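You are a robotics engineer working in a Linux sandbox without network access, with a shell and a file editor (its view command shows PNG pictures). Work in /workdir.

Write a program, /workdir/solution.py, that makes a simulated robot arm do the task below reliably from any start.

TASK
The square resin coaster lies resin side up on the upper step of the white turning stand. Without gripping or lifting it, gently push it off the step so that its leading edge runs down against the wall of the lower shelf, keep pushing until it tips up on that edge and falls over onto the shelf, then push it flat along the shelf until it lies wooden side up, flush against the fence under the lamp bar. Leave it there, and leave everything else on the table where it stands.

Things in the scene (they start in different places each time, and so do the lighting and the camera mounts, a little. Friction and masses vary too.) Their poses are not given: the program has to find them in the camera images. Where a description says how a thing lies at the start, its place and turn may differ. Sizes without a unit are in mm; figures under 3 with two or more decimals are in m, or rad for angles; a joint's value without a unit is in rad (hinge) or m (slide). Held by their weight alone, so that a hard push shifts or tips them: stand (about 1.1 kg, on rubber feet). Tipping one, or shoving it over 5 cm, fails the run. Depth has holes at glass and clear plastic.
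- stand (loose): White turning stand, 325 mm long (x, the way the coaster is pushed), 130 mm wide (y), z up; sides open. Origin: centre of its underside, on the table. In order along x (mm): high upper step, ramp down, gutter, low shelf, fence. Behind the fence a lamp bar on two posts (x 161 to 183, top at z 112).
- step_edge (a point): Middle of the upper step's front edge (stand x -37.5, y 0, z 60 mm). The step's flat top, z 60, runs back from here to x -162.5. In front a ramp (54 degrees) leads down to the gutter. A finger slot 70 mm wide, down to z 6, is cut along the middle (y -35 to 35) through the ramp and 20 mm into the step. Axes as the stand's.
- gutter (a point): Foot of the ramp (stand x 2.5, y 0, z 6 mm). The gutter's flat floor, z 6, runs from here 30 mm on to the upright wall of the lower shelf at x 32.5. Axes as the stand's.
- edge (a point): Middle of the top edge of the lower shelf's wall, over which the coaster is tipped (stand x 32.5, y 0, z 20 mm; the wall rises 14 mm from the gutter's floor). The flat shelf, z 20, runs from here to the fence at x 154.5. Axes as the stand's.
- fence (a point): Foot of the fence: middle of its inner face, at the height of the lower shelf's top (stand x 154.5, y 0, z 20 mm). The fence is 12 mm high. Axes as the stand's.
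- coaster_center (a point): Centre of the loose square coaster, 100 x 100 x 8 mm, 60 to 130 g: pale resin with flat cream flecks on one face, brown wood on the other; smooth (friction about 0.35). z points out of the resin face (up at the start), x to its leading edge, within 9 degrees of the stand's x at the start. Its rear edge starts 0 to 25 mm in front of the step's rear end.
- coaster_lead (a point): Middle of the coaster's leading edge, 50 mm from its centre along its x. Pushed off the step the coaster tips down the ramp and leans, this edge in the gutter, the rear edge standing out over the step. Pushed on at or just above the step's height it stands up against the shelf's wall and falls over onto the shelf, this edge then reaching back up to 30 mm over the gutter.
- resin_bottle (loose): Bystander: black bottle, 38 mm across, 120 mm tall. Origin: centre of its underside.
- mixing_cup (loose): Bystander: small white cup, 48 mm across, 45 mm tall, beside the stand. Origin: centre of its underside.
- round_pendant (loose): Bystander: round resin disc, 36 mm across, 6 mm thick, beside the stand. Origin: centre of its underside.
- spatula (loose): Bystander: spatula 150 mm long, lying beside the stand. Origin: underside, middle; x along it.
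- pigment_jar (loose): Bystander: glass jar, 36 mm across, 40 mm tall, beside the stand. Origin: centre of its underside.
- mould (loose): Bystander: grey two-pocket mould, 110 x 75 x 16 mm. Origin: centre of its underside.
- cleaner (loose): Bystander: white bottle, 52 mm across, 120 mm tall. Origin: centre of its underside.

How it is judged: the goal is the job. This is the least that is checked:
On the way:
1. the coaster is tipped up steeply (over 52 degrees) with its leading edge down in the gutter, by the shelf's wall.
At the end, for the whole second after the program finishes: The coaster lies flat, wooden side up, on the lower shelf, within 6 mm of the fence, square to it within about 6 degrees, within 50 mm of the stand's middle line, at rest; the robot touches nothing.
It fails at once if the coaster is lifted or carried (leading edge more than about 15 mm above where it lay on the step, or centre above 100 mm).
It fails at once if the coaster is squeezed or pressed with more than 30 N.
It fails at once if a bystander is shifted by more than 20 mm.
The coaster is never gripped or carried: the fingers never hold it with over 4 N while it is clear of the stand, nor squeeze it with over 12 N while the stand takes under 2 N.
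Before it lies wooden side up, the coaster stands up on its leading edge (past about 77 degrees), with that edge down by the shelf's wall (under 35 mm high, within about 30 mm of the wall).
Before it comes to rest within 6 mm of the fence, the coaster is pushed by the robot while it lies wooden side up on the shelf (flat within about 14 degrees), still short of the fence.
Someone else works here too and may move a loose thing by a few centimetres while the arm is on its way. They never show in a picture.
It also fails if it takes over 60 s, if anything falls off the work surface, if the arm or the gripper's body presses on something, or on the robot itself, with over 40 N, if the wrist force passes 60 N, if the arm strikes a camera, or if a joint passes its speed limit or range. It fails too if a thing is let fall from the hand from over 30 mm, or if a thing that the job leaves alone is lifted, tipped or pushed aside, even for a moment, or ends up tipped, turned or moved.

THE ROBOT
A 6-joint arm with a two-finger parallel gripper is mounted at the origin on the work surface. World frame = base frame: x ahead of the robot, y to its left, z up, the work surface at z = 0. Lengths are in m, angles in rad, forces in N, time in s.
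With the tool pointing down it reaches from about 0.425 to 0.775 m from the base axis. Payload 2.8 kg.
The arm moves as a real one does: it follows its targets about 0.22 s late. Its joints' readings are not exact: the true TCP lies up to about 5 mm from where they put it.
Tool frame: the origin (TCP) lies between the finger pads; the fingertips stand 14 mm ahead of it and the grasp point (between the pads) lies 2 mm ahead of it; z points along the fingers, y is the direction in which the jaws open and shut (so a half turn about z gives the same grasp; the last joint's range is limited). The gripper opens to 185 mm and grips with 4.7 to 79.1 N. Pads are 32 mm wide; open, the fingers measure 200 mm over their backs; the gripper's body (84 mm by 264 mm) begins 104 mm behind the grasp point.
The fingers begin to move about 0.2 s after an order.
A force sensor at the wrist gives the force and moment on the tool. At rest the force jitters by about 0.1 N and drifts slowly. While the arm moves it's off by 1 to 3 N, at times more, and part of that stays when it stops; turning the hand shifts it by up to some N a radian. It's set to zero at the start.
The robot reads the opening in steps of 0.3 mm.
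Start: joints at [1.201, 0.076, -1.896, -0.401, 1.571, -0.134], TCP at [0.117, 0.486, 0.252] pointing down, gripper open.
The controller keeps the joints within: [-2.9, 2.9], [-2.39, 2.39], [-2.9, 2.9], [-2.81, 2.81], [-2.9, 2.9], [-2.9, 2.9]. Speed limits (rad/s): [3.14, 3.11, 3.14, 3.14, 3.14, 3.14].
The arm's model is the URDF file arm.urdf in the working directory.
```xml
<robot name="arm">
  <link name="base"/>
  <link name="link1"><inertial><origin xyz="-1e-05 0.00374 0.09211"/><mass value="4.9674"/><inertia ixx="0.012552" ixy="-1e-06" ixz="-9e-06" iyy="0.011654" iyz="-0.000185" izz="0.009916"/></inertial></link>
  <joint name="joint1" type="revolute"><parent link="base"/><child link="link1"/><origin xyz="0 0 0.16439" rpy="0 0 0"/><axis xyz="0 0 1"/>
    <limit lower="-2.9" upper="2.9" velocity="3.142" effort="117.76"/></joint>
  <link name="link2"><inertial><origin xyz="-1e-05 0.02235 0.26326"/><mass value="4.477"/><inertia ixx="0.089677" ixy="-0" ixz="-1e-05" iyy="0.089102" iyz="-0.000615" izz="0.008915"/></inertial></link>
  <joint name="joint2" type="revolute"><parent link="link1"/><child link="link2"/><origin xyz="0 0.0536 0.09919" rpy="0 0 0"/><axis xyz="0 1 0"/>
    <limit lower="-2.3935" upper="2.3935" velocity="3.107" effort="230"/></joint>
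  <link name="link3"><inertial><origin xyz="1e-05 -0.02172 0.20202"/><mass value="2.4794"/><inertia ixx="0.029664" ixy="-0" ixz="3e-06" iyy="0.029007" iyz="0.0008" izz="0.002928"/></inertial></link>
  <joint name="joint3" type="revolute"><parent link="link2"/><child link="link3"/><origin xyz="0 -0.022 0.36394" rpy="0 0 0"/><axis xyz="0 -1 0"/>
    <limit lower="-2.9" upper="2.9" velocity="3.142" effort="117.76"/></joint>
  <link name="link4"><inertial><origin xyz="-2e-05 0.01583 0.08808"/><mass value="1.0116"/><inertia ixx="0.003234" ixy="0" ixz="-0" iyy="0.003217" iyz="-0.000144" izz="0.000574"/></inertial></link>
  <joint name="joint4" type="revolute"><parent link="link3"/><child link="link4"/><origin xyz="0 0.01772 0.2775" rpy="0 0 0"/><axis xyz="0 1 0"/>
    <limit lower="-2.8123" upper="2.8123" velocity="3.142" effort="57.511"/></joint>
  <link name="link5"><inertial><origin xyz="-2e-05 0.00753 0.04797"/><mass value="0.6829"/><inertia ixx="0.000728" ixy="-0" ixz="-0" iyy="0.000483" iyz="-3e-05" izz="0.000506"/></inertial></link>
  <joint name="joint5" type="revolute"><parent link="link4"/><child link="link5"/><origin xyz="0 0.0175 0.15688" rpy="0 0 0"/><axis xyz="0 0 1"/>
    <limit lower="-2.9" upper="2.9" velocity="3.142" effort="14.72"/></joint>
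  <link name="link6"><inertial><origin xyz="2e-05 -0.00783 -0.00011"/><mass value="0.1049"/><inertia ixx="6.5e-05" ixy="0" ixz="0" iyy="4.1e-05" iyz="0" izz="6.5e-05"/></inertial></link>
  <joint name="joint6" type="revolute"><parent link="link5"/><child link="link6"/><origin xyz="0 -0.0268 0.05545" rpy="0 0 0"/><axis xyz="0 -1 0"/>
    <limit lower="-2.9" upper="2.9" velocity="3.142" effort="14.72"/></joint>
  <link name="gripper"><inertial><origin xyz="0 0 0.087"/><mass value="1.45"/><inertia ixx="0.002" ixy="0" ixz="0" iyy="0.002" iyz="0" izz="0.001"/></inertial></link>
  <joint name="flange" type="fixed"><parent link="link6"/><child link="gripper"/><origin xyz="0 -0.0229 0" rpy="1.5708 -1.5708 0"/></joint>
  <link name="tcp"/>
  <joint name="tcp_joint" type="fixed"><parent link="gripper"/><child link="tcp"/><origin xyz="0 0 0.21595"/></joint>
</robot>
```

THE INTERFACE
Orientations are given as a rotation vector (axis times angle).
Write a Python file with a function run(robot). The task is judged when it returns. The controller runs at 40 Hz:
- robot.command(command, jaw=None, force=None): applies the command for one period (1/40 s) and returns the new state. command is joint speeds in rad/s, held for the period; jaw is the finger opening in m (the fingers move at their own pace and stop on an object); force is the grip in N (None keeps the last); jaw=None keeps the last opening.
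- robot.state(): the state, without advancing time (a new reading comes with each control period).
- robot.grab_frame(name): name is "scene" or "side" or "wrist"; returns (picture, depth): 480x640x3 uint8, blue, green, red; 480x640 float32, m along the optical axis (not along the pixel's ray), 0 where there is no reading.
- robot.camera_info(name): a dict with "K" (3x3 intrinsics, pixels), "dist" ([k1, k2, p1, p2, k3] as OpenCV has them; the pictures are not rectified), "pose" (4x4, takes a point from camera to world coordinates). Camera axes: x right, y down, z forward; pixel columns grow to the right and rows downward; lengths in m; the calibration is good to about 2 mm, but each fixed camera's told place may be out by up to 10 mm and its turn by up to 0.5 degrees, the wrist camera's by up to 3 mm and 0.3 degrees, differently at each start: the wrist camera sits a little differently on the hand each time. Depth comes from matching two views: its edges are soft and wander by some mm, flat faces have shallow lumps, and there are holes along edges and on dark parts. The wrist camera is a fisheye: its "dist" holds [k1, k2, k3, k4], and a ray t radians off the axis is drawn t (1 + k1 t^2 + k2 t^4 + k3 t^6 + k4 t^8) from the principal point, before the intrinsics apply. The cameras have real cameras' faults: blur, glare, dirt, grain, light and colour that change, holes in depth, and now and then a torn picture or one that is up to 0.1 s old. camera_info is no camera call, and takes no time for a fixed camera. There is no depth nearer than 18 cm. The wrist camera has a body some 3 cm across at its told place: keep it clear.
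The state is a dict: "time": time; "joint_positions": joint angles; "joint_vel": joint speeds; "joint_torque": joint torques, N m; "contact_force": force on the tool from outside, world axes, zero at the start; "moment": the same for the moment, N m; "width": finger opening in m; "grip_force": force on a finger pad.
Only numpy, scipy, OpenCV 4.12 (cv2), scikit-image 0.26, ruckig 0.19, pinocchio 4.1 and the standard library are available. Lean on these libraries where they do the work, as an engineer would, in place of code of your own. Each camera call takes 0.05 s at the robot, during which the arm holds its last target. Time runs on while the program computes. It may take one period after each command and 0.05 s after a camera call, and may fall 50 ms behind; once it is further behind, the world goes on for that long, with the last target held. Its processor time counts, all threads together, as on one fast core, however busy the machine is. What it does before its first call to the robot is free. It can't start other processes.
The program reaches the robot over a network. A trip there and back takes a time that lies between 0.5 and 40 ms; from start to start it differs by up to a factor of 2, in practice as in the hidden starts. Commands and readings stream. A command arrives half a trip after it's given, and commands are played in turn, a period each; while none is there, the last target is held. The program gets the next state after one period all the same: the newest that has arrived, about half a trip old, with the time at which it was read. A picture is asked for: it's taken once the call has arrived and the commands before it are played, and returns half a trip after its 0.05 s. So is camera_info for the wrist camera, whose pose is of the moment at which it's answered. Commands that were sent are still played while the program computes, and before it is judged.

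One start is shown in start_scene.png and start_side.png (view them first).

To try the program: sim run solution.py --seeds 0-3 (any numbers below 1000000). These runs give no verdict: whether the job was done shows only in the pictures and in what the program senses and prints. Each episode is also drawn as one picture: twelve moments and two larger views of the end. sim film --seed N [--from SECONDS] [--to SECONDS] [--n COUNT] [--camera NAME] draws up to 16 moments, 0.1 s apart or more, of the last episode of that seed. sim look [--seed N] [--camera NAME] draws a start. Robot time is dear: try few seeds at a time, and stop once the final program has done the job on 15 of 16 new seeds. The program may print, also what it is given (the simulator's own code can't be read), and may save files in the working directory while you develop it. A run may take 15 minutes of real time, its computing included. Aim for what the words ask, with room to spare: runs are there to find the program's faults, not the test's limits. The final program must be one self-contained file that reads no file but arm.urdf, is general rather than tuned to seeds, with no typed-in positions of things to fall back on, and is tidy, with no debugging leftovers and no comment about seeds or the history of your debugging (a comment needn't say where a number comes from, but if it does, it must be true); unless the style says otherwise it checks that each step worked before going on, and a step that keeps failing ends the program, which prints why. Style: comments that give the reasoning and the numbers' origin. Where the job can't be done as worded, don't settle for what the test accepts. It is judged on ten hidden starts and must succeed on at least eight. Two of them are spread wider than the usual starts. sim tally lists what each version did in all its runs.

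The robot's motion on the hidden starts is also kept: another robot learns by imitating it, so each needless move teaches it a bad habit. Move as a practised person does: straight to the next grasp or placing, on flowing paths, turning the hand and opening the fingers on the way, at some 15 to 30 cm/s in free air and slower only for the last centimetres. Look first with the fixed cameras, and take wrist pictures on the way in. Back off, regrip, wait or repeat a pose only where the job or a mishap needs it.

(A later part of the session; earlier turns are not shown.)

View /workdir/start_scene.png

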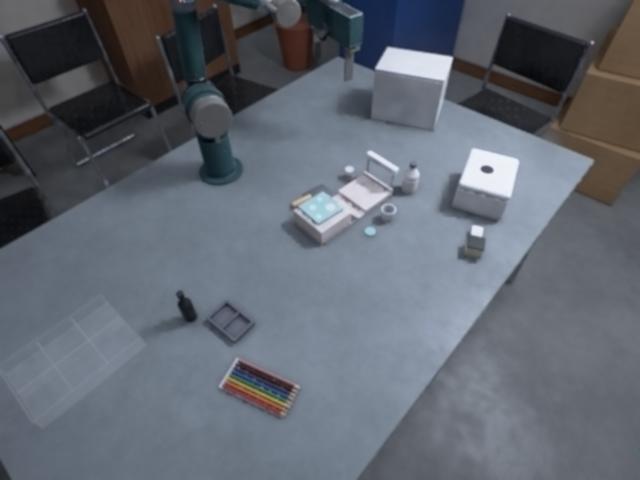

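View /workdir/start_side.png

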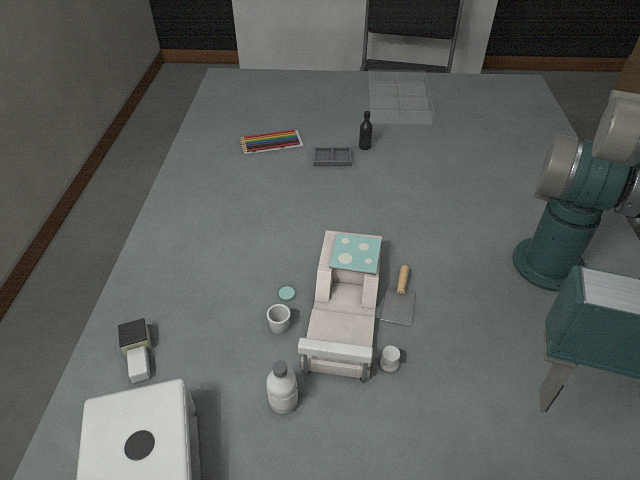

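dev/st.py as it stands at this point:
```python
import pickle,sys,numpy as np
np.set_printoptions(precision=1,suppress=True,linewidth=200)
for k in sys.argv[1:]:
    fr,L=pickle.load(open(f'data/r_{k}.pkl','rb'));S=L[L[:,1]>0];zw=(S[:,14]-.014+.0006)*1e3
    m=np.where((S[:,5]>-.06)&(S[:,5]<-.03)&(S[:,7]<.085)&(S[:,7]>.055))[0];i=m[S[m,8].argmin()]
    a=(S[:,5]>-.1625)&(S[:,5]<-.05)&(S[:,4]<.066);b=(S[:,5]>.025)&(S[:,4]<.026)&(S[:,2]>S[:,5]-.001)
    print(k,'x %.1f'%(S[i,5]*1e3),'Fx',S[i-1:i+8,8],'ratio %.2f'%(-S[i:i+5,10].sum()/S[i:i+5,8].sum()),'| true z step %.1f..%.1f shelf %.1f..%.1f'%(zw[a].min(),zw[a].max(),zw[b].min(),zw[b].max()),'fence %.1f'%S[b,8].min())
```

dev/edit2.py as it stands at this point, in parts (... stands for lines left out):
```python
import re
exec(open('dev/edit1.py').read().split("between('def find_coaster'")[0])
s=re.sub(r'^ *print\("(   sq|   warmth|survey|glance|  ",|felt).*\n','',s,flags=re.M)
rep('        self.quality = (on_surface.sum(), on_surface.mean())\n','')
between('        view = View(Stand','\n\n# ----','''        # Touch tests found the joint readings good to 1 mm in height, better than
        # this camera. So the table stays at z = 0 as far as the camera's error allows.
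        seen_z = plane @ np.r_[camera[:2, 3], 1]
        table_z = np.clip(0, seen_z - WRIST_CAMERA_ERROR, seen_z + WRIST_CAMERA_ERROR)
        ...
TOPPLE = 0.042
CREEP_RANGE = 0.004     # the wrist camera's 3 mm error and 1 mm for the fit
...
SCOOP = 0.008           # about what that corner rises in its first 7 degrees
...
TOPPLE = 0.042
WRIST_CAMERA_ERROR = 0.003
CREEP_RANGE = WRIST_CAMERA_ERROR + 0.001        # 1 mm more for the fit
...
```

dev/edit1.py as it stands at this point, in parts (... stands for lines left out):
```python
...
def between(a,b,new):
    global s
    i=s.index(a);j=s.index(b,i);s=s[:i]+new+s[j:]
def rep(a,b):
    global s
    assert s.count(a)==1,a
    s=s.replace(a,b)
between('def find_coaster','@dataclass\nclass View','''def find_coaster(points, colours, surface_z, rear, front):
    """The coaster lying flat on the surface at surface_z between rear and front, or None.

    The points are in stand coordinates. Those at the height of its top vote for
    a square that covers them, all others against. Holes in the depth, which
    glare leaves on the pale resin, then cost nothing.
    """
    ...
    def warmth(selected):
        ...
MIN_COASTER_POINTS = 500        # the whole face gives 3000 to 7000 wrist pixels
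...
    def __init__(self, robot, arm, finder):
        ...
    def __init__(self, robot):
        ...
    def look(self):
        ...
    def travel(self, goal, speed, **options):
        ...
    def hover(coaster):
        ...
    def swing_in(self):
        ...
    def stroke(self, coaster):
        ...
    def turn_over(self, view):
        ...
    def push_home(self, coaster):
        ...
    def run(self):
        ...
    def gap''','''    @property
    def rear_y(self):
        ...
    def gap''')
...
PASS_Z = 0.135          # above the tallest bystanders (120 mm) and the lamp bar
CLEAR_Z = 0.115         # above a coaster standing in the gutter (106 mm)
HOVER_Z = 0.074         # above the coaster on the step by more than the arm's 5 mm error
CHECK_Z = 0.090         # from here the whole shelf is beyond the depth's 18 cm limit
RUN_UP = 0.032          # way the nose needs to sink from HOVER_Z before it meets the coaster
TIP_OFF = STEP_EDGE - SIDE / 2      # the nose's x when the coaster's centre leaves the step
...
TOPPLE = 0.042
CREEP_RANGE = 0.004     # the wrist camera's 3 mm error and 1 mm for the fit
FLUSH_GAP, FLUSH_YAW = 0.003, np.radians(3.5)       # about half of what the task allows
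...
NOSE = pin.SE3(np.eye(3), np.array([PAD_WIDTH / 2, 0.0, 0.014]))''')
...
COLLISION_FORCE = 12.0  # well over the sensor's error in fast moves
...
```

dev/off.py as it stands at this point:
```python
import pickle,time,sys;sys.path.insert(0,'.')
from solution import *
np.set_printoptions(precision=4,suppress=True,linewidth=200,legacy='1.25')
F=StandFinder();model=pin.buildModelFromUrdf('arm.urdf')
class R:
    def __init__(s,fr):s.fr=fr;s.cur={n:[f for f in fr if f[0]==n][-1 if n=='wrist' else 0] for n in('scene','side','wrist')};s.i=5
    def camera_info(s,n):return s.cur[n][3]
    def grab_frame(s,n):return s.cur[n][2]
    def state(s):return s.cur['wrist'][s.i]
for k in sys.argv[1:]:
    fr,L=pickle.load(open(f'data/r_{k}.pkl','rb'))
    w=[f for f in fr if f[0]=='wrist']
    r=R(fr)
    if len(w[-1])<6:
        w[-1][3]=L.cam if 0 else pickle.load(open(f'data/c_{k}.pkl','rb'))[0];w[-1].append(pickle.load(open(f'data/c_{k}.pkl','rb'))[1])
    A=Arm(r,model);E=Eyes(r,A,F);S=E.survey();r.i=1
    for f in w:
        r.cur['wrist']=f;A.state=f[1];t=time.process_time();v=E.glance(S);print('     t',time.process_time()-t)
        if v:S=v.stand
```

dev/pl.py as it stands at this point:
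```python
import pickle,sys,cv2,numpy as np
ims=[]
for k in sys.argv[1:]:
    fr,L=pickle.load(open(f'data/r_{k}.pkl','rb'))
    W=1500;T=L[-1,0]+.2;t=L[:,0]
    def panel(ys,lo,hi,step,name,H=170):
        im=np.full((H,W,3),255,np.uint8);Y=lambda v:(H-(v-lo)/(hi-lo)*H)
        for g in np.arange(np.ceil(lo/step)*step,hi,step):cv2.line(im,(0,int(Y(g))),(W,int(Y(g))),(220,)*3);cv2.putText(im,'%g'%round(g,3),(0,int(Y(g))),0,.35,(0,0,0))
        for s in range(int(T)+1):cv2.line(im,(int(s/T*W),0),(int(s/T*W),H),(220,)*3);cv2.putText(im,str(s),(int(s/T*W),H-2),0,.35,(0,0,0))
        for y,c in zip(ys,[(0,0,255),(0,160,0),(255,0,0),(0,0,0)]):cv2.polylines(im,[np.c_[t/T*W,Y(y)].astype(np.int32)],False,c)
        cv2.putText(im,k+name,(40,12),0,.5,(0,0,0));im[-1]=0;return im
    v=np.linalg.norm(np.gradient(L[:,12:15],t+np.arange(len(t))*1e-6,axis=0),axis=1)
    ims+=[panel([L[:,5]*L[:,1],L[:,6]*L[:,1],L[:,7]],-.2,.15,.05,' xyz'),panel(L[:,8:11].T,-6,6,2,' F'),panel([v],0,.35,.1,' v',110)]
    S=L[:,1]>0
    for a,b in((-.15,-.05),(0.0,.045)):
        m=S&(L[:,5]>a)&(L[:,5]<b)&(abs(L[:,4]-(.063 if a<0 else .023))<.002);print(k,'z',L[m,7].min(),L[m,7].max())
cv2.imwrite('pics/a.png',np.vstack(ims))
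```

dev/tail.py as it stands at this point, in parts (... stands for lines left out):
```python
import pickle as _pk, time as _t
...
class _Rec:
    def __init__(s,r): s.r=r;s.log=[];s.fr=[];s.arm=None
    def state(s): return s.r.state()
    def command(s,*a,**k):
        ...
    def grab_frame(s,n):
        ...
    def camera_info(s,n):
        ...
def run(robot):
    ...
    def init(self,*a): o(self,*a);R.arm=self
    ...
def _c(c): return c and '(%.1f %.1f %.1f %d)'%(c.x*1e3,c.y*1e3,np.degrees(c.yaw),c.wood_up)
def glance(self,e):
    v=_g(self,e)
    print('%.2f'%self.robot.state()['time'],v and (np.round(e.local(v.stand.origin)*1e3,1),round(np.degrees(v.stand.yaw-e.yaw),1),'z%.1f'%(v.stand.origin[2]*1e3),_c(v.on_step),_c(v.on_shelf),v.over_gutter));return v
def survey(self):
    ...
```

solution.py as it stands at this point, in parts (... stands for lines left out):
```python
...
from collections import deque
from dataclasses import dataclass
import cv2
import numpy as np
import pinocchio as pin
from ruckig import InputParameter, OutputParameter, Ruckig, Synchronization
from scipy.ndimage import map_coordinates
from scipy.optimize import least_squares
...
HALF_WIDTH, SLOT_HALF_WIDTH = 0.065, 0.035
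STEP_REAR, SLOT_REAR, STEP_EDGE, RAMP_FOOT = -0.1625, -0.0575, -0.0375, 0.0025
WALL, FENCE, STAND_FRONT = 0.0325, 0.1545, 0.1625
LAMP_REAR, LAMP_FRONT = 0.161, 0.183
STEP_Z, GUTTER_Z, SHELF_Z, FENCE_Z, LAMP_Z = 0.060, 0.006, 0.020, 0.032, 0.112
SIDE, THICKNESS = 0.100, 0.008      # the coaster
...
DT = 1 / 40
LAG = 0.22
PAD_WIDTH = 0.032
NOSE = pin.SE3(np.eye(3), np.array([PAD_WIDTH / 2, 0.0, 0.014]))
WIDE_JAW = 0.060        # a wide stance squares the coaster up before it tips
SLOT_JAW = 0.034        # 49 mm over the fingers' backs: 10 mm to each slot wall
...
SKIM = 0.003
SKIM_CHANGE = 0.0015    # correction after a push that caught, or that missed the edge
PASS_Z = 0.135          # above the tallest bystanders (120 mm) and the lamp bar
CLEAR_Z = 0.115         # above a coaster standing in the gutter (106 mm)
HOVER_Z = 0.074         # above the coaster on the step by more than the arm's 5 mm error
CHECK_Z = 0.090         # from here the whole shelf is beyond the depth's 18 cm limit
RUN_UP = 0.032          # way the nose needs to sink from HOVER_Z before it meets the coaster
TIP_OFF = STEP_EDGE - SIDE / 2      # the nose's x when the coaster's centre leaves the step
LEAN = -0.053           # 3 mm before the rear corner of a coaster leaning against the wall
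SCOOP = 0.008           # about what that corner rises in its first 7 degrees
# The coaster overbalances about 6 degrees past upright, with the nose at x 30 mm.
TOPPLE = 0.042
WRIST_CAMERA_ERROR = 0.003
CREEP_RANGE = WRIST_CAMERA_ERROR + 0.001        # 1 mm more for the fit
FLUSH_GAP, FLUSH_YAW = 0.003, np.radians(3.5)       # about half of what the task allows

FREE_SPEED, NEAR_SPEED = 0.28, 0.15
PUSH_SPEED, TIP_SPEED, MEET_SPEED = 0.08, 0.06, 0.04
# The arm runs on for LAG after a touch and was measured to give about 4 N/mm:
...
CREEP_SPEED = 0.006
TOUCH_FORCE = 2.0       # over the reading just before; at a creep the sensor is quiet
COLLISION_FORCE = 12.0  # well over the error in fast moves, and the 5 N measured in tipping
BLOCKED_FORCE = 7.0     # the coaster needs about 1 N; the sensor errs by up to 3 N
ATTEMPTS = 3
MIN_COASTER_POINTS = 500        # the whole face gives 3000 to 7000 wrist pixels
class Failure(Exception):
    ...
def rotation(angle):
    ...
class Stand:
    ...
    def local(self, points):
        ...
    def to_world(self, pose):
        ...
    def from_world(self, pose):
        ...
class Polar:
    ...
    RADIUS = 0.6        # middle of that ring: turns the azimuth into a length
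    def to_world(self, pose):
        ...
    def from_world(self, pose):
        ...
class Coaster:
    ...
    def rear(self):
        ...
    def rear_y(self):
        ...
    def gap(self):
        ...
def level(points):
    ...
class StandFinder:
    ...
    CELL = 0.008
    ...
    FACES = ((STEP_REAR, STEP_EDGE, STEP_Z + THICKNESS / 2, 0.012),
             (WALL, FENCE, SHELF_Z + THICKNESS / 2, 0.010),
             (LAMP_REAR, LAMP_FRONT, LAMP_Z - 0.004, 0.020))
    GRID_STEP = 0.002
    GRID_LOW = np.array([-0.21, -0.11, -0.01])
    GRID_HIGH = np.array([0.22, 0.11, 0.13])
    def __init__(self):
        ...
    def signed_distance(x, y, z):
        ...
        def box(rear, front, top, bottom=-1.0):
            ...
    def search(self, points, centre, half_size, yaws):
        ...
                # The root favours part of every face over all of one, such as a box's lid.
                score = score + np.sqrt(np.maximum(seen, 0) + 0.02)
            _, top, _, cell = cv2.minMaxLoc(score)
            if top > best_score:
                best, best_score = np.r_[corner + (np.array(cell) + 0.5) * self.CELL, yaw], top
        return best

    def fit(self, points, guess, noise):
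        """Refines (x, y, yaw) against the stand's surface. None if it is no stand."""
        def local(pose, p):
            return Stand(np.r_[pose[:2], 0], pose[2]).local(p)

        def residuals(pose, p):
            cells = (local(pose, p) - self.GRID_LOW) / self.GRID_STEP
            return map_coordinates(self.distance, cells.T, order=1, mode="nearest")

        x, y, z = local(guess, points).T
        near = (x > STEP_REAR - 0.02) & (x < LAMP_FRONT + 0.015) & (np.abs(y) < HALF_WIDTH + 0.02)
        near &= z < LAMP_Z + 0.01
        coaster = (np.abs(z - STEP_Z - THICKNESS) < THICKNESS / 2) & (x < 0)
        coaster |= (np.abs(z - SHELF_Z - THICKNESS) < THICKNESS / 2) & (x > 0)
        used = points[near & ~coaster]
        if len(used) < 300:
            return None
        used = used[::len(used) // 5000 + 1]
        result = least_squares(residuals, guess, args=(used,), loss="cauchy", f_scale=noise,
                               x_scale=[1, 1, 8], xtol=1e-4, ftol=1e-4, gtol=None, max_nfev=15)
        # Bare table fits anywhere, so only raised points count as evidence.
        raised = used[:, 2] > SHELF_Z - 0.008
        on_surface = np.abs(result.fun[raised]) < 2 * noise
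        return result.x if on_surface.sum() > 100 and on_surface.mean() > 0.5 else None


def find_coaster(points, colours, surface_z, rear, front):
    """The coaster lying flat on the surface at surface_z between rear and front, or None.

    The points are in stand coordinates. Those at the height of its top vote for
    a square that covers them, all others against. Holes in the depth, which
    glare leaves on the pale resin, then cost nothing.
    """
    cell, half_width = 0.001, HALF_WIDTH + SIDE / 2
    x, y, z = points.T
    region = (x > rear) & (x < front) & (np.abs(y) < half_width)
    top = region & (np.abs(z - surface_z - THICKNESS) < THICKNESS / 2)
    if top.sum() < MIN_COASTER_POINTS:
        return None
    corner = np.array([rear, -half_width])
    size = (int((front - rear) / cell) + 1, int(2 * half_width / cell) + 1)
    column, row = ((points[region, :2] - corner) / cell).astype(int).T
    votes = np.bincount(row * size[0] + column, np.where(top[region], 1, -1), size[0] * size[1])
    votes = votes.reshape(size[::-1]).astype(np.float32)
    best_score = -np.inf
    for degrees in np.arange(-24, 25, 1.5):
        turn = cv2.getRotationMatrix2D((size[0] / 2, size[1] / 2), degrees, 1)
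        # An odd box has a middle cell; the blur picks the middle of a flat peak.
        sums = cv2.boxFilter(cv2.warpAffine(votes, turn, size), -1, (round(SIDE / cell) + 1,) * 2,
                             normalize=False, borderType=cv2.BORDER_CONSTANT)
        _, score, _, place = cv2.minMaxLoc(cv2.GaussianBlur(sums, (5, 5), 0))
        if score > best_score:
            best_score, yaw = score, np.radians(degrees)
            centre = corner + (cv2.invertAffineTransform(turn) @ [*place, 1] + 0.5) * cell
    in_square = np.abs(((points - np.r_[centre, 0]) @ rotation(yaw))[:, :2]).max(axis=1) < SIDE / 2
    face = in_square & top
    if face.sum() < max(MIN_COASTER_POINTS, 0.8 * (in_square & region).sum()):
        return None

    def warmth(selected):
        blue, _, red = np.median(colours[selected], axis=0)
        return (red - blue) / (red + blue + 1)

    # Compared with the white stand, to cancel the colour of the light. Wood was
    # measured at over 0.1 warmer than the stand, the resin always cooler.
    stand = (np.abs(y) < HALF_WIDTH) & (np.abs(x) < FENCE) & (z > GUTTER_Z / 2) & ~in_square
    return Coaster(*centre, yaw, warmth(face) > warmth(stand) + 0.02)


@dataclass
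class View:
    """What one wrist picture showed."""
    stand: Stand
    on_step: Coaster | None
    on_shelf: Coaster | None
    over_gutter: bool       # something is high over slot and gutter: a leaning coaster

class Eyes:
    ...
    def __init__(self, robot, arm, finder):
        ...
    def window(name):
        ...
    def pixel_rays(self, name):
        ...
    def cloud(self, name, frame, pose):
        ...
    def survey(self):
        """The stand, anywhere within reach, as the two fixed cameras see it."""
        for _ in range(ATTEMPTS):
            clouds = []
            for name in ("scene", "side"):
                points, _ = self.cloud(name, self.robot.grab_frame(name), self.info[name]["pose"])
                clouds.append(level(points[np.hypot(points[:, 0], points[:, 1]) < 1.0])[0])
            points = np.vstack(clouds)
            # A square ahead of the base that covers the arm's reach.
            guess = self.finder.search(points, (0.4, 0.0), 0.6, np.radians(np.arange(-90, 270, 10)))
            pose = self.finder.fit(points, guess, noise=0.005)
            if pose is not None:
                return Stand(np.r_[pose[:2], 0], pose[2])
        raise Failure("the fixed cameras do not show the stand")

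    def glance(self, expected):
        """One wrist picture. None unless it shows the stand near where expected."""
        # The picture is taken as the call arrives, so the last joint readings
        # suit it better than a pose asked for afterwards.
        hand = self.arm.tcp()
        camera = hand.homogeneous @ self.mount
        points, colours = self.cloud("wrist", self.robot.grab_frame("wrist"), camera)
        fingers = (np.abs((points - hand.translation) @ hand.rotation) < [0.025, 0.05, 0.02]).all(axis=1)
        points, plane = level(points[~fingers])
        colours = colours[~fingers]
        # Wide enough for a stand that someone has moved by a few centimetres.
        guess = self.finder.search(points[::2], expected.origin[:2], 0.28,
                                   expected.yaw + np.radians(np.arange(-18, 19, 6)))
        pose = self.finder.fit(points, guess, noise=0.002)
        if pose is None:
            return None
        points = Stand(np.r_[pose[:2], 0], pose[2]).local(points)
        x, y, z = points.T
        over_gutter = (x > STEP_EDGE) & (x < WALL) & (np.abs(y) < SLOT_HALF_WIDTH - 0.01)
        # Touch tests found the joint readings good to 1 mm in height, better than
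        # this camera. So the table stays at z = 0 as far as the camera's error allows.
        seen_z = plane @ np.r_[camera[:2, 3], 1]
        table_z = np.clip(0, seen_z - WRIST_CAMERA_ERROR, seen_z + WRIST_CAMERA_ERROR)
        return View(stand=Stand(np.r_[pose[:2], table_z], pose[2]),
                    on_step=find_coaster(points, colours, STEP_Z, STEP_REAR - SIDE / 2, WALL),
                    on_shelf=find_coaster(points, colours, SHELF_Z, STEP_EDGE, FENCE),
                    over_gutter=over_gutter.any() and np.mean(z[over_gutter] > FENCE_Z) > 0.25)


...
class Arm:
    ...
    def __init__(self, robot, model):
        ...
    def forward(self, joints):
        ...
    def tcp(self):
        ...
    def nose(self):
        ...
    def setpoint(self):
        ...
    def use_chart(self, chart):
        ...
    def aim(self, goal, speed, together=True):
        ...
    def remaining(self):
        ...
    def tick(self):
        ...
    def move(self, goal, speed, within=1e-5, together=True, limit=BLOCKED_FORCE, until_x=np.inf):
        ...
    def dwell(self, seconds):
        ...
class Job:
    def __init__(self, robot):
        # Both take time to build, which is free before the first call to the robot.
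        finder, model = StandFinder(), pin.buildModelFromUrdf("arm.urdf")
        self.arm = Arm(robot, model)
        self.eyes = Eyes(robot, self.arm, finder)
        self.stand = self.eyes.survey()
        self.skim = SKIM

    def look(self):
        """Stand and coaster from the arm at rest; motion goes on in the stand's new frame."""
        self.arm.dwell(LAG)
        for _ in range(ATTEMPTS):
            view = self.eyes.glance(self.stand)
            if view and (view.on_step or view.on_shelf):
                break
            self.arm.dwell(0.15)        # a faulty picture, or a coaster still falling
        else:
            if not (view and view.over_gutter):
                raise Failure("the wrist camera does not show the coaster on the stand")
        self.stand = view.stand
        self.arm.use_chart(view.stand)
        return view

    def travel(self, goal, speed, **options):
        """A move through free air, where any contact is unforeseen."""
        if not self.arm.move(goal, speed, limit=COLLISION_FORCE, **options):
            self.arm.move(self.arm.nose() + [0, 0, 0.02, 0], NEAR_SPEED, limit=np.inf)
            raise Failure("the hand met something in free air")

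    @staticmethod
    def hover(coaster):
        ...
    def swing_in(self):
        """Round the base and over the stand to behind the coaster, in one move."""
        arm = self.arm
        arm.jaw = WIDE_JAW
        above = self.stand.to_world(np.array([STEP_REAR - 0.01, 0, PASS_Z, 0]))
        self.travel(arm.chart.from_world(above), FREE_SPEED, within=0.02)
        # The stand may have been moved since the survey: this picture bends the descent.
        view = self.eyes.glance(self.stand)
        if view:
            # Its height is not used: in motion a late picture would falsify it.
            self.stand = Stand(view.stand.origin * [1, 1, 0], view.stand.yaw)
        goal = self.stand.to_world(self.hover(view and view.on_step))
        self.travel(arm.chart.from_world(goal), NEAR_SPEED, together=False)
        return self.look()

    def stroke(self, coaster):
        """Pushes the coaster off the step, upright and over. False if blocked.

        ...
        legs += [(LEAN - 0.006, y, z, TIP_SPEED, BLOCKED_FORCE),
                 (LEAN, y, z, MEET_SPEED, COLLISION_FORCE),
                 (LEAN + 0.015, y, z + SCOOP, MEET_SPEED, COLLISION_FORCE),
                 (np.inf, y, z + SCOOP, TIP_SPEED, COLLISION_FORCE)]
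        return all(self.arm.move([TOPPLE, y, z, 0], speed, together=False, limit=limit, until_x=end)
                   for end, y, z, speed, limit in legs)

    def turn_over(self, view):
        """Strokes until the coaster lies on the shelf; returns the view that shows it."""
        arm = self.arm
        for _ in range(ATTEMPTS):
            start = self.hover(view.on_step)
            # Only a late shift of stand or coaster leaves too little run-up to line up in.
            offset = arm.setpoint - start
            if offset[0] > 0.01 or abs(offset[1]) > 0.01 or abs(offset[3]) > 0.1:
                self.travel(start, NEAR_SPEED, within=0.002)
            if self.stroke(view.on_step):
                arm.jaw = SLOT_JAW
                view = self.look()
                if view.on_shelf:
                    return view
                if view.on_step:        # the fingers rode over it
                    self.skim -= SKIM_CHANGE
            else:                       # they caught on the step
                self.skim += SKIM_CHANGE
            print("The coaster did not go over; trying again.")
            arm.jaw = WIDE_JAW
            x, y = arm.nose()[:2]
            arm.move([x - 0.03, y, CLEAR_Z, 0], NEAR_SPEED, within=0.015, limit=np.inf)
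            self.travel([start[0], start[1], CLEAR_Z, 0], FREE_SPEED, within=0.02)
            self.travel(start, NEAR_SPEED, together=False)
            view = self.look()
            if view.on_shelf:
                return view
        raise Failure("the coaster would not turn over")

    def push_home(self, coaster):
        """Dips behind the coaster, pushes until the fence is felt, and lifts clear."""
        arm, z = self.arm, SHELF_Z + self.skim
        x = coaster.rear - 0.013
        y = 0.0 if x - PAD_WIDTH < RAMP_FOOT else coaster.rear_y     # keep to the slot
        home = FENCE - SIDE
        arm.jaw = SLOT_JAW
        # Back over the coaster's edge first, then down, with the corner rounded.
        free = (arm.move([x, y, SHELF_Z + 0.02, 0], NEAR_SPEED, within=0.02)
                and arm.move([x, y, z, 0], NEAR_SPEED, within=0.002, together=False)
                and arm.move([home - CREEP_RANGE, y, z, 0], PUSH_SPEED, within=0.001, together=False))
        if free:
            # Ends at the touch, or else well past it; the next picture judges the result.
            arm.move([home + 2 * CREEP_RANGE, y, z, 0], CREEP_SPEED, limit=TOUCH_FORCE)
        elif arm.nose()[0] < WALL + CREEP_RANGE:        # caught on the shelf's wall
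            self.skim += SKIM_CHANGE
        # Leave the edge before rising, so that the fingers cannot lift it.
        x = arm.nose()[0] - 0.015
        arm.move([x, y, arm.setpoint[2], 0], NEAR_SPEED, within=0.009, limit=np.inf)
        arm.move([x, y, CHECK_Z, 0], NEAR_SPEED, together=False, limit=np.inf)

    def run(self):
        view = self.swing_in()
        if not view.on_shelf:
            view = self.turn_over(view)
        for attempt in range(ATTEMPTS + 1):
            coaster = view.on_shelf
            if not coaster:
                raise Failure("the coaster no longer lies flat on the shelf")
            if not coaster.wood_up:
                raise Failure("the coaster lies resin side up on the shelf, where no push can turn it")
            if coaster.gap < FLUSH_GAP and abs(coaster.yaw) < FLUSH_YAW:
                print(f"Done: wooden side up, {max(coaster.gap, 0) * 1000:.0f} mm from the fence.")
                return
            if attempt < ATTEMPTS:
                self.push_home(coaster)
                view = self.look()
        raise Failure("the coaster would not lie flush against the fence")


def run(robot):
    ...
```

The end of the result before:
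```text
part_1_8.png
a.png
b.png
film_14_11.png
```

```bash
cd /workdir; cat > dev/edit3.py <<'E'
exec(open('dev/edit1.py').read().split("between('def find_coaster'")[0])
rep('''    if face.sum() < max(MIN_COASTER_POINTS, 0.8 * (in_square & region).sum()):''','''    # Lying flat, 98 % of the points in the square were measured to be at that height.
    if face.sum() < max(MIN_COASTER_POINTS, 0.94 * (in_square & region).sum()):''')
rep('TOPPLE = 0.042\n','TOPPLE = 0.045\nFALL_TIME = 0.1         # it lands this long after the arm has come to rest, at the latest\n')
rep('''                arm.jaw = SLOT_JAW
                view = self.look()''','''                arm.jaw = SLOT_JAW
                arm.dwell(FALL_TIME)
                view = self.look()''')
rep('''        x = coaster.rear - 0.013
''','''        # Room behind the coaster's edge, and between the fingers and the slot's end.
        x = max(coaster.rear - 0.013, SLOT_REAR + PAD_WIDTH + 0.008)
''')
rep("FALL_TIME = 0.1         # it lands this long after the arm has come to rest, at the latest","FALL_TIME = 0.1         # it was seen still falling just as the arm came to rest")
open('solution.py','w').write(s)
E
python dev/edit3.py
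sed 's/^    face = in_square & top/    face = in_square \& top; print("  share %.3f"%(face.sum()\/(in_square\&region).sum()),np.round(centre*1e3))/' solution.py > dev/sol2.py; sed -i 's/from solution import/sys.path.insert(0,"dev");from sol2 import/' dev/off.py; OMP_NUM_THREADS=1 python dev/off.py 61374 51281 58154 41841 34322| grep share | xargs -n24
cat > dev/fault.py <<'E'
_n=[0];_g2=Eyes.glance;_s2=Eyes.survey;_J=Job.__init__
def survey2(self):
    v=_s2(self)
    if MODE=='moved': v=Stand(v.to_world(np.array([.035,.03,0,0]))[:3],v.yaw+.17)
    return v
def glance2(self,e):
    v=_g2(self,e);_n[0]+=1
    if MODE=='moved' and _n[0]==1: v.stand=Stand(v.stand.to_world(np.array([.04,-.025,0,0]))[:3],v.stand.yaw-.12)
    return v
def J(self,r):
    _J(self,r)
    if MODE=='high': self.skim=.0085
Eyes.survey=survey2;Eyes.glance=glance2;Job.__init__=J
if MODE=='short':
    _st=Job.stroke;_k=[0]
    def st(self,c):
        global TOPPLE
        _k[0]+=1;TOPPLE=-.01 if _k[0]==1 else .045;return _st(self,c)
    Job.stroke=st
    _ph=Job.push_home;_m=[0]
    def ph(self,c):
        global TOUCH_FORCE,CREEP_RANGE
        _m[0]+=1;TOUCH_FORCE,CREEP_RANGE=(0,.009) if _m[0]==1 else (2,.004);return _ph(self,c)
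    Job.push_home=ph
E
i=12; for m in moved high short; do (cat solution.py dev/tail.py; echo "MODE='$m'"; cat dev/fault.py) > dev/fault_$m.py; sim run dev/fault_$m.py --seeds $i-$i | cut -c1-200; i=$((i+1)); done
```

```text
share 0.993 [-93. -3.] share 0.999 [-92. -3.] share 0.854 [42. -1.] share 1.000 [106. 1.] share 0.994 [-96. 11.] share 1.000 [-96. 10.]
share 0.988 [55. 2.] share 1.000 [106. 4.] share 0.995 [-101. -9.] share 0.999 [-100. -10.] share 0.990 [55. -2.] share 1.000 [106. -2.]
share 0.995 [-108. 11.] share 1.000 [-107. 10.] share 0.987 [55. 1.] share 0.998 [105. 2.] share 0.998 [-94. 10.] share 1.000 [-94. 10.]
share 0.989 [55. 1.] share 0.999 [105. 1.]
seed 12: ran (15.77 s, 0.32 s of it while the program computed)
  peaks (forces smoothed over 0.04 s; joint_speed as a share of its limit): {'wrist_N': 7.19, 'joint_speed': 0.17}
  printed:
    [0.5097 0.0121 0.    ] 78.88258943053938
    4.03 (array([-38.6, -17.6,   0. ]), -9.2, 'z0.0', '(-104.9 -6.9 -6.0 0)', None, False)
    5.17 (array([-42.2,  20.7,   0. ]), 6.9, 'z0.0', '(-103.9 -7.0 -6.0 0)', None, False)
    10.09 (array([-0.6, -2. ,  0. ]), 0.4, 'z0.0', None, '(55.0 -0.5 0.0 1)', False)
    14.42 (array([-0.2,  0.3,  0. ]), -0.2, 'z0.0', None, '(105.0 -1.5 0.0 1)', False)
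    Done: wooden side up, 0 mm from the fence.
    rec 36943
seed 12 drawn, picture: /workdir/pics/film_15_12.png
1 run
seed 13: ran (11.43 s, 0.28 s of it while the program computed)
  peaks (forces smoothed over 0.04 s; joint_speed as a share of its limit): {'wrist_N': 1.52, 'joint_speed': 0.16}
  printed:
    [0.6247 0.0621 0.    ] 81.75955760213454
    3.92 (array([ 2.2, -4.5,  0. ]), 0.5, 'z0.0', '(-108.7 10.7 -9.0 0)', None, False)
    5.05 (array([0.5, 0.5, 0. ]), 0.1, 'z0.0', '(-108.6 11.7 -9.0 0)', None, False)
    9.53 (array([-1.6, -0.9,  0. ]), -0.3, 'z0.0', None, None, False)
    9.73 (array([-1.7, -1.5,  0. ]), -0.1, 'z0.0', None, None, False)
    9.93 (array([-1.6, -1.4,  0. ]), -0.1, 'z0.0', None, None, False)
    Stopped: the wrist camera does not show the coaster on the stand
    rec 95253
seed 13 drawn, picture: /workdir/pics/film_16_13.png
1 run
seed 14: ran (31.15 s, 1.18 s of it while the program computed)
  peaks (forces smoothed over 0.04 s; joint_speed as a share of its limit): {'wrist_N': 7.76, 'joint_speed': 0.19}
  printed:
    [ 0.515  -0.1037  0.    ] 102.06162196811681
    4.51 (array([1.1, 0.7, 0. ]), 0.9, 'z0.0', '(-98.1 1.8 4.5 0)', None, False)
    5.63 (array([0.6, 0.2, 0. ]), -0.0, 'z0.0', '(-97.0 0.9 4.5 0)', None, False)
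    9.08 (array([48.1, -0.4,  0. ]), -0.3, 'z0.0', None, None, True)
    9.37 (array([48.4, -0.4,  0. ]), -0.3, 'z0.0', None, None, True)
    9.64 (array([47.7, -0.3,  0. ]), -0.2, 'z0.0', None, None, True)
    The coaster did not go over; trying again.
    11.84 (array([-14.8,   1.2,   0. ]), -0.2, 'z0.0', None, None, True)
    12.09 (array([-15. ,   1.2,   0. ]), -0.2, 'z0.0', None, None, True)
    12.35 (array([-15. ,   1.6,   0. ]), 0.0, 'z0.0', None, None, True)
    17.88 (array([102.5,  -0.2,   0. ]), -0.4, 'z0.0', None, None, True)
    18.17 (array([102.8,  -0.1,   0. ]), -0.4, 'z0.0', None, None, True)
    18.45 (array([102.2,  -0.2,   0. ]), -0.1, 'z0.0', None, None, True)
    The coaster did not go over; trying again.
    20.65 (array([-14.1,   1.8,   0. ]), -0.2, 'z0.0', None, None, True)
    20.85 (array([-13.9,   1.5,   0. ]), -0.2, 'z0.0', None, None, True)
    21.11 (array([-14.1,   1.5,   0. ]), -0.0, 'z0.0', None, None, True)
    26.49 (array([107.2,  -0. ,   0. ]), -0.1, 'z0.0', None, None, True)
    26.77 (array([109.1,   0.5,   0. ]), -0.6, 'z0.0', None, None, True)
    27.02 (array([109. ,   0.4,   0. ]), -0.6, 'z0.0', None, None, True)
    The coaster did not go over; trying again.
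    29.20 (array([-21.6,   1.1,   0. ]), 0.1, 'z0.0', None, None, True)
    29.45 (array([-21.6,   0.7,   0. ]), 0.1, 'z0.0', None, None, True)
    29.65 (array([-21.6,   1.1,   0. ]), 0.3, 'z0.0', None, None, True)
    Stopped: the coaster would not turn over
    rec 68907
seed 14 drawn, picture: /workdir/pics/film_17_14.png
1 run
```

```bash
cd /workdir; cat > dev/edit4.py <<'E'
exec(open('dev/edit1.py').read().split("between('def find_coaster'")[0])
rep('    over_gutter: bool       # something is high over slot and gutter: a leaning coaster\n','')
between('        x, y, z = points.T\n        over_gutter','        # Touch tests','')
rep(''',
                    over_gutter=over_gutter.any() and np.mean(z[over_gutter] > FENCE_Z) > 0.25)''',')')
between('    def look(self)','    def travel','''    def look(self):
        """A view from the arm at rest, or None if no coaster is seen lying flat.

        Only such a view renews the stand's pose, since a leaning coaster passes
        for the ramp and misleads the fit.
        """
        self.arm.dwell(LAG)
        for _ in range(ATTEMPTS):
            view = self.eyes.glance(self.stand)
            if view and (view.on_step or view.on_shelf):
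                self.stand = view.stand
                self.arm.use_chart(view.stand)
                return view
            self.arm.dwell(0.15)        # a faulty picture, or a coaster still falling
        return None

''')
rep('''        self.travel(arm.chart.from_world(goal), NEAR_SPEED, together=False)
        return self.look()
''','''        self.travel(arm.chart.from_world(goal), NEAR_SPEED, together=False)
        view = self.look()
        if not view:
            raise Failure("the wrist camera does not show the coaster on the stand")
        return view
''')
between('    def turn_over','    def push_home','''    def turn_over(self, coaster):
        """Strokes until the coaster lies on the shelf; returns the view that shows it."""
        arm = self.arm
        for _ in range(ATTEMPTS):
            start = self.hover(coaster)
            # Only a late shift of stand or coaster leaves too little run-up to line up in.
            offset = arm.setpoint - start
            if offset[0] > 0.01 or abs(offset[1]) > 0.01 or abs(offset[3]) > 0.1:
                self.travel(start, NEAR_SPEED, within=0.002)
            completed = self.stroke(coaster)
            if completed:
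                arm.jaw = SLOT_JAW
                arm.dwell(FALL_TIME)
                view = self.look()
                if view and view.on_shelf:
                    return view
            print("The coaster did not go over; going back to look.")
            # The camera sees nothing behind the fingers, so return over the top.
            arm.jaw = WIDE_JAW
            x, y = arm.nose()[:2]
            arm.move([x - 0.03, y, CLEAR_Z, 0], NEAR_SPEED, within=0.015, limit=np.inf)
            self.travel([start[0], start[1], CLEAR_Z, 0], FREE_SPEED, within=0.02)
            self.travel(start, NEAR_SPEED, together=False)
            view = self.look()
            if view and view.on_shelf:
                return view
            coaster = view and view.on_step
            if coaster:     # the fingers either rode over it or caught on the step
                self.skim += -SKIM_CHANGE if completed else SKIM_CHANGE
        raise Failure("the coaster would not turn over")

''')
rep('''        # Back over the coaster's edge first''','''        if arm.setpoint[0] < x:         # still over the step
            self.travel([x, y, HOVER_Z, 0], NEAR_SPEED, within=0.003)
        # Back over the coaster's edge first''')
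rep('view = self.turn_over(view)','view = self.turn_over(view.on_step)')
rep('''            coaster = view.on_shelf
            if not coaster:
                raise Failure("the coaster no longer lies flat on the shelf")''','''            coaster = view and view.on_shelf
            if not coaster:
                raise Failure("the coaster is no longer seen lying flat on the shelf")''')
# fit from several guesses
rep('''    def fit(self, points, guess, noise):
        """Refines (x, y, yaw) against the stand's surface. None if it is no stand."""
''','''    def best_fit(self, points, guesses, noise):
        """The refined guess that puts most points on the stand, or None if none is a stand."""
        support, pose = max((self.fit(points, guess, noise) for guess in guesses), key=lambda fit: fit[0])
        return pose if support > 100 else None

    def fit(self, points, guess, noise):
        """Refines (x, y, yaw) against the surface; returns (points in support, pose)."""
''')
rep('''        if len(used) < 300:
            return None
        used = used[::len(used) // 5000 + 1]
''','''        if len(used) < 300:
            return 0, guess
        stride = len(used) // 4000 + 1
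        used = used[::stride]
''')
rep('''        return result.x if on_surface.sum() > 100 and on_surface.mean() > 0.5 else None
''','''        return stride * (on_surface.sum() - (~on_surface).sum()), result.x
''')
rep('"""Refines (x, y, yaw) against the surface; returns (points in support, pose)."""','"""Refines (x, y, yaw); returns (points on the surface less points off it, pose)."""')
rep('self.finder.fit(points, guess, noise=0.005)','self.finder.best_fit(points, [guess], noise=0.005)')
rep('self.finder.fit(points, guess, noise=0.002)','self.finder.best_fit(points, [guess, np.r_[expected.origin[:2], expected.yaw]], noise=0.002)')
open('solution.py','w').write(s)
E
python dev/edit4.py; sed -i 's/,v.over_gutter//' dev/tail.py; python dev/pl.py 36943 95253
cat > dev/off.py <<'E'
import pickle,time,sys,glob;sys.path.insert(0,'.')
from solution import *
np.set_printoptions(precision=1,suppress=True,linewidth=200,legacy='1.25')
F=StandFinder();model=pin.buildModelFromUrdf('arm.urdf')
c=lambda c: c and '(%.0f %.0f %.1f %d)'%(c.x*1e3,c.y*1e3,np.degrees(c.yaw),c.wood_up)
class R:
    def __init__(s,fr,cc):s.cur={n:[f for f in fr if f[0]==n][0] for n in('scene','side')};s.cc=cc
    def camera_info(s,n):return s.cc[0] if n=='wrist' else s.cur[n][3]
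    def grab_frame(s,n):return s.cur[n][2]
    def state(s):return s.cc[1]
rng=np.random.default_rng(0)
for k in sys.argv[1:]:
    fr,L=pickle.load(open(f'data/r_{k}.pkl','rb'));w=[f for f in fr if f[0]=='wrist'][:4]
    r=R(fr,pickle.load(open(f'data/c_{k}.pkl','rb')));A=Arm(r,model);E=Eyes(r,A,F);S=E.survey();o=[]
    for i,f in enumerate(w):
        r.cur['wrist']=f;A.state=f[1];t=time.process_time();v=E.glance(S);t=time.process_time()-t
        if not v:o.append('NONE');continue
        err=0
        for _ in range(4):
            u=E.glance(Stand(S.origin+np.r_[rng.uniform(-.05,.05,2),0],S.yaw+rng.uniform(-.25,.25)))
            err=max(err,np.linalg.norm(u.stand.origin-v.stand.origin)*1e3 if u else 999)
        o.append('%s %s %s %dms e%.1f'%(S.local(v.stand.origin)[:2]*1e3,c(v.on_step) or '',c(v.on_shelf) or '',t*1e3,err))
        if v.on_step or v.on_shelf:S=v.stand
    print(k,' | '.join(o))
E
OMP_NUM_THREADS=1 python dev/off.py $(ls data | grep c_ | cut -c3-7)
```

View /workdir/pics/a.png

```text
36943 z 0.06192461592665931 0.06366821984450087
36943 z 0.022776082288916633 0.024136879011917044
36943 [-0.   6.2] (-105 -7 -6.0 0)  62ms e0.2 | [0.6 0.3] (-104 -7 -6.0 0)  53ms e0.1 | [-0.6 -1.5]  (55 -1 0.0 1) 51ms e0.6 | [-0.1  0.1]  (105 -2 0.0 1) 50ms e0.1
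41841 [2.2 9.2] (-108 11 -6.0 0)  56ms e0.1 | [0.7 0.8] (-108 11 -6.0 0)  59ms e0.2 | [-1.4 -1.9]  (55 -1 0.0 1) 53ms e0.5 | [-0.   0.4]  (105 2 0.0 1) 49ms e0.5
48331 [3.6 1.4] (-98 -4 -4.5 0)  60ms e0.1 | [0.2 0.1] (-98 -3 -6.0 0)  54ms e0.3 | [-0.   0.2] (-73 3 0.0 0)  59ms e0.4 | [-0.9 -2.2]  (55 1 0.0 1) 48ms e0.9
51281 [-6.3 -2.3] (-96 11 7.5 0)  61ms e0.2 | [0.7 0.7] (-96 10 7.5 0)  53ms e0.3 | [-1.1 -2.5]  (55 3 0.0 1) 51ms e0.8 | [-0.3  1.4]  (105 3 0.0 1) 53ms e0.5
57214 [-3.   3.5] (-105 9 4.5 0)  61ms e0.4 | [0.4 0.7] (-105 9 4.5 0)  55ms e0.4 | [-1.  -2.1]  (55 5 0.0 1) 51ms e0.5 | [-0.1 -0.9]  (105 5 0.0 1) 53ms e0.6
58154 [-9.7  4.6] (-101 -9 6.0 0)  63ms e0.1 | [0.3 0.1] (-100 -9 6.0 0)  60ms e0.4 | [-0.9 -1.1]  (55 -2 0.0 1) 55ms e0.5 | [-0.1 -0.9]  (106 -2 0.0 1) 54ms e0.3
61374 [ 9.7 -0. ] (-93 -3 -1.5 0)  59ms e0.2 | [0.1 0.3] (-92 -3 -1.5 0)  58ms e0.6 | [ 0.3 -1.4]   53ms e0.6 | [-0.7 -1. ]  (106 -1 0.0 1) 50ms e1.0
68907 [1.1 0.4] (-98 2 4.5 0)  57ms e0.3 | [0.6 0.6] (-97 1 4.5 0)  58ms e0.3 | [32.4  0.2]   84ms e17.0 | [32.8  0.3]   79ms e15.6
83131 [-1.7  2.5] (-90 4 -3.0 0)  59ms e0.4 | [0.5 0.7] (-90 4 -3.0 0)  54ms e0.4 | [ 0.2 -2.7]  (55 3 0.0 1) 48ms e0.6 | [-0.9  0.4]  (105 2 0.0 1) 51ms e0.3
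84545 [6.  0.7] (-110 -3 -7.5 0)  60ms e0.3 | [0.4 0.4] (-110 -3 -7.5 0)  56ms e0.3 | [-0.8 -2.1]  (55 -1 0.0 1) 48ms e0.9 | [-0.2  0.8]  (105 -1 0.0 1) 52ms e0.3
95253 [ 2.2 -4.3] (-109 11 -9.0 0)  58ms e0.2 | [0.5 0.2] (-109 11 -9.0 0)  53ms e0.2 | [-1.5 -1.1]   40ms e0.5 | [-1.6 -0.9]   38ms e0.7
Traceback (most recent call last):
  File "/workdir/dev/pl.py", line 16, in <module>
    m=S&(L[:,5]>a)&(L[:,5]<b)&(abs(L[:,4]-(.063 if a<0 else .023))<.002);print(k,'z',L[m,7].min(),L[m,7].max())
                                                                                     ~~~~~~~~~~^^
ValueError: zero-size array to reduction operation minimum which has no identity
```

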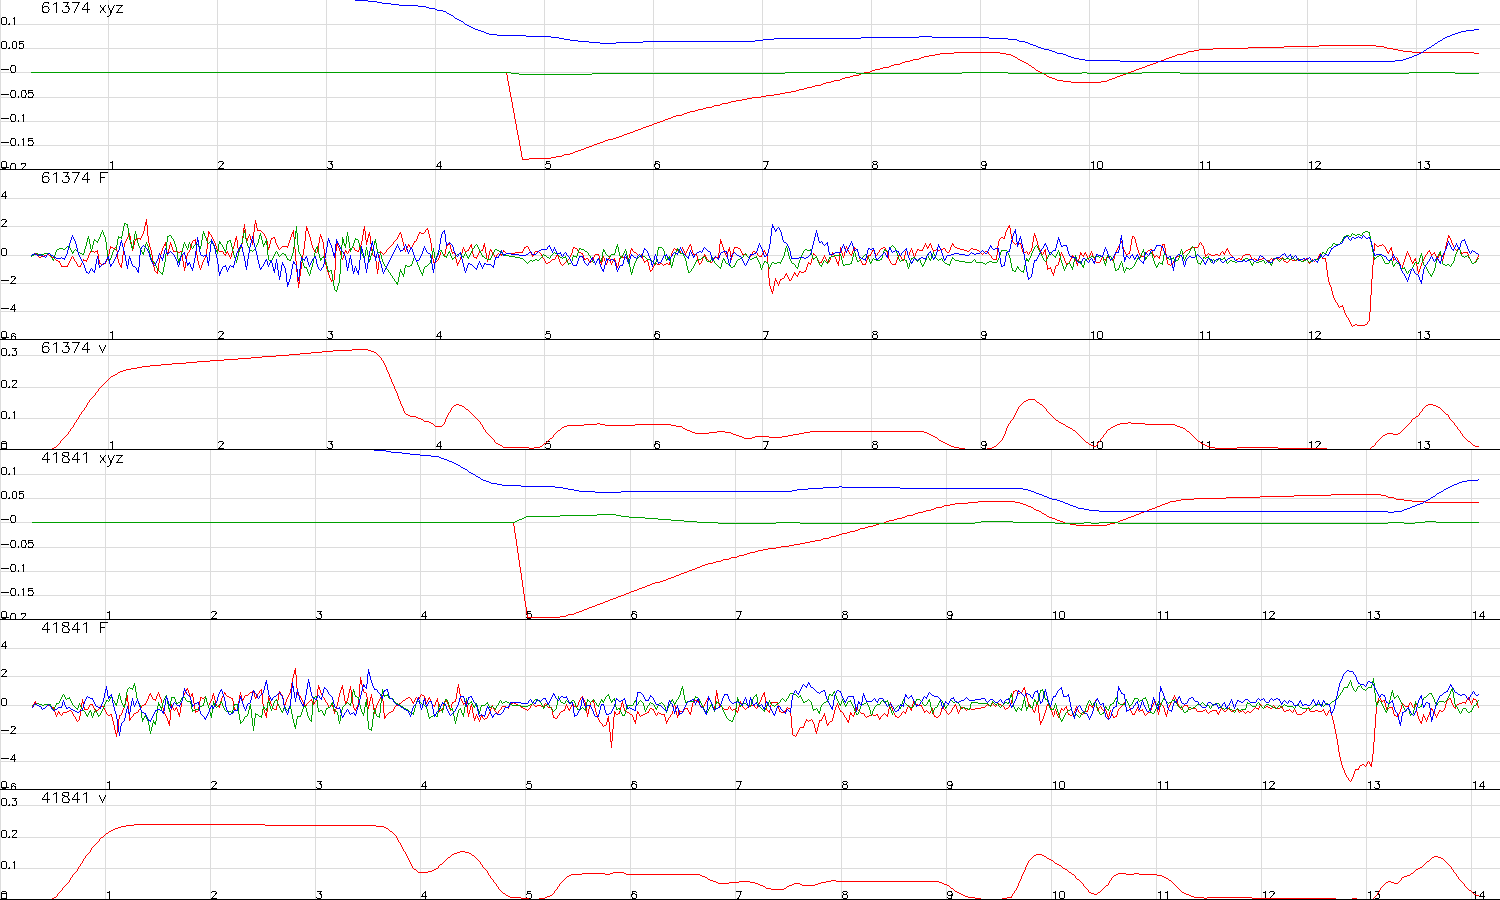

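```bash
cd /workdir; python dev/st.py 36943; python dev/pl.py 36943; i=13; for m in high short; do (cat solution.py dev/tail.py; echo "MODE='$m'"; cat dev/fault.py) > dev/fault_$m.py; sim run dev/fault_$m.py --seeds $i-$i | cut -c1-200; i=$((i+1)); done
```

View /workdir/pics/a.png

```text
36943 x -48.1 Fx [-1.1 -1.9 -0.7 -0.5 -0.  -0.4 -1.4 -1.5 -1.4] ratio 0.48 | true z step 62.5..64.8 shelf 24.2..24.6 fence -5.8
36943 z 0.06192461592665931 0.06366821984450087
36943 z 0.022776082288916633 0.024136879011917044
seed 13: ran (29.62 s, 0.8 s of it while the program computed)
  peaks (forces smoothed over 0.04 s; joint_speed as a share of its limit): {'wrist_N': 5.74, 'joint_speed': 0.16}
  printed:
    [0.6247 0.0621 0.    ] 81.75955760213454
    3.92 (array([ 2.2, -4.3,  0. ]), 0.6, 'z0.0', '(-108.7 10.7 -9.0 0)', None)
    5.06 (array([0.5, 0.4, 0. ]), 0.1, 'z0.0', '(-108.7 10.7 -9.0 0)', None)
    9.53 (array([-1.7, -1.4,  0. ]), 0.0, 'z0.0', None, None)
    9.74 (array([-1.7, -1.2,  0. ]), -0.3, 'z0.0', None, None)
    9.99 (array([-1.7, -0.7,  0. ]), -0.3, 'z0.0', None, None)
    The coaster did not go over; going back to look.
    12.60 (array([ 0.1, -0.3,  0. ]), -0.3, 'z0.0', '(-108.8 11.2 -7.5 0)', None)
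    17.07 (array([-1.5, -1.4,  0. ]), 0.2, 'z0.0', None, None)
    17.27 (array([-1.4, -1.3,  0. ]), 0.1, 'z0.0', None, None)
    17.48 (array([-1.4, -0.7,  0. ]), 0.0, 'z0.0', None, None)
    The coaster did not go over; going back to look.
    20.07 (array([-0.1,  0.2,  0. ]), 0.2, 'z0.0', '(-77.2 -1.3 -13.5 0)', None)
    24.57 (array([-1.2, -1.5,  0. ]), -0.0, 'z0.0', None, None)
    24.82 (array([-1.1, -2.2,  0. ]), 0.5, 'z0.0', None, None)
    25.07 (array([-1.2, -2.1,  0. ]), 0.5, 'z0.0', None, None)
    The coaster did not go over; going back to look.
    27.57 (array([ 0.8, -0.5,  0. ]), -0.5, 'z0.0', None, None)
    27.84 (array([ 0.7, -0. ,  0. ]), -0.3, 'z0.0', None, None)
    28.11 (array([ 0.8, -0.2,  0. ]), -0.0, 'z0.0', None, None)
    Stopped: the coaster would not turn over
    rec 95253
seed 13 drawn, picture: /workdir/pics/film_18_13.png
1 run
seed 14: ran (31.86 s, 1.49 s of it while the program computed)
  peaks (forces smoothed over 0.04 s; joint_speed as a share of its limit): {'wrist_N': 7.78, 'joint_speed': 0.19}
  printed:
    [ 0.515  -0.1037  0.    ] 102.06162196811681
    4.52 (array([1.1, 0.4, 0. ]), 0.7, 'z0.0', '(-98.1 1.8 4.5 0)', None)
    5.64 (array([0.5, 0.3, 0. ]), 0.2, 'z0.0', '(-97.0 1.1 3.0 0)', None)
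    9.10 (array([32.4,  0.4,  0. ]), -0.3, 'z0.0', None, None)
    9.39 (array([32.8,  0.1,  0. ]), -0.2, 'z0.0', None, None)
    9.68 (array([32.8,  0.3,  0. ]), -0.3, 'z0.0', None, None)
    The coaster did not go over; going back to look.
    12.05 (array([32.8,  1.7,  0. ]), -0.3, 'z0.0', None, None)
    12.30 (array([32.9,  2.1,  0. ]), -0.2, 'z0.0', None, None)
    12.55 (array([32.8,  2.2,  0. ]), -0.0, 'z0.0', None, None)
    17.94 (array([99.7, -0.6,  0. ]), -0.4, 'z0.0', None, None)
    18.22 (array([102.7,  -0.7,   0. ]), -0.3, 'z0.0', None, None)
    18.49 (array([101.4,  -1.1,   0. ]), -0.3, 'z0.0', None, None)
    The coaster did not go over; going back to look.
    21.09 (array([87.5,  1.1,  0. ]), -0.5, 'z0.0', None, None)
    21.34 (array([87.6,  1.2,  0. ]), -0.4, 'z0.0', None, None)
    21.60 (array([87.7,  1.2,  0. ]), -0.4, 'z0.0', None, None)
    26.68 (array([100.1,  -0.5,   0. ]), 0.3, 'z0.0', None, None)
    26.97 (array([100.3,  -0.3,   0. ]), -0.3, 'z0.0', None, None)
    27.25 (array([100.5,  -0.9,   0. ]), 0.1, 'z0.0', None, None)
    The coaster did not go over; going back to look.
    29.85 (array([87.7,  1.5,  0. ]), -0.4, 'z0.0', None, None)
    30.11 (array([87.6,  1.4,  0. ]), -0.3, 'z0.0', None, None)
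    30.36 (array([87.3,  1.1,  0. ]), -0.6, 'z0.0', None, None)
    Stopped: the coaster would not turn over
    rec 68907
seed 14 drawn, picture: /workdir/pics/film_19_14.png
1 run
```

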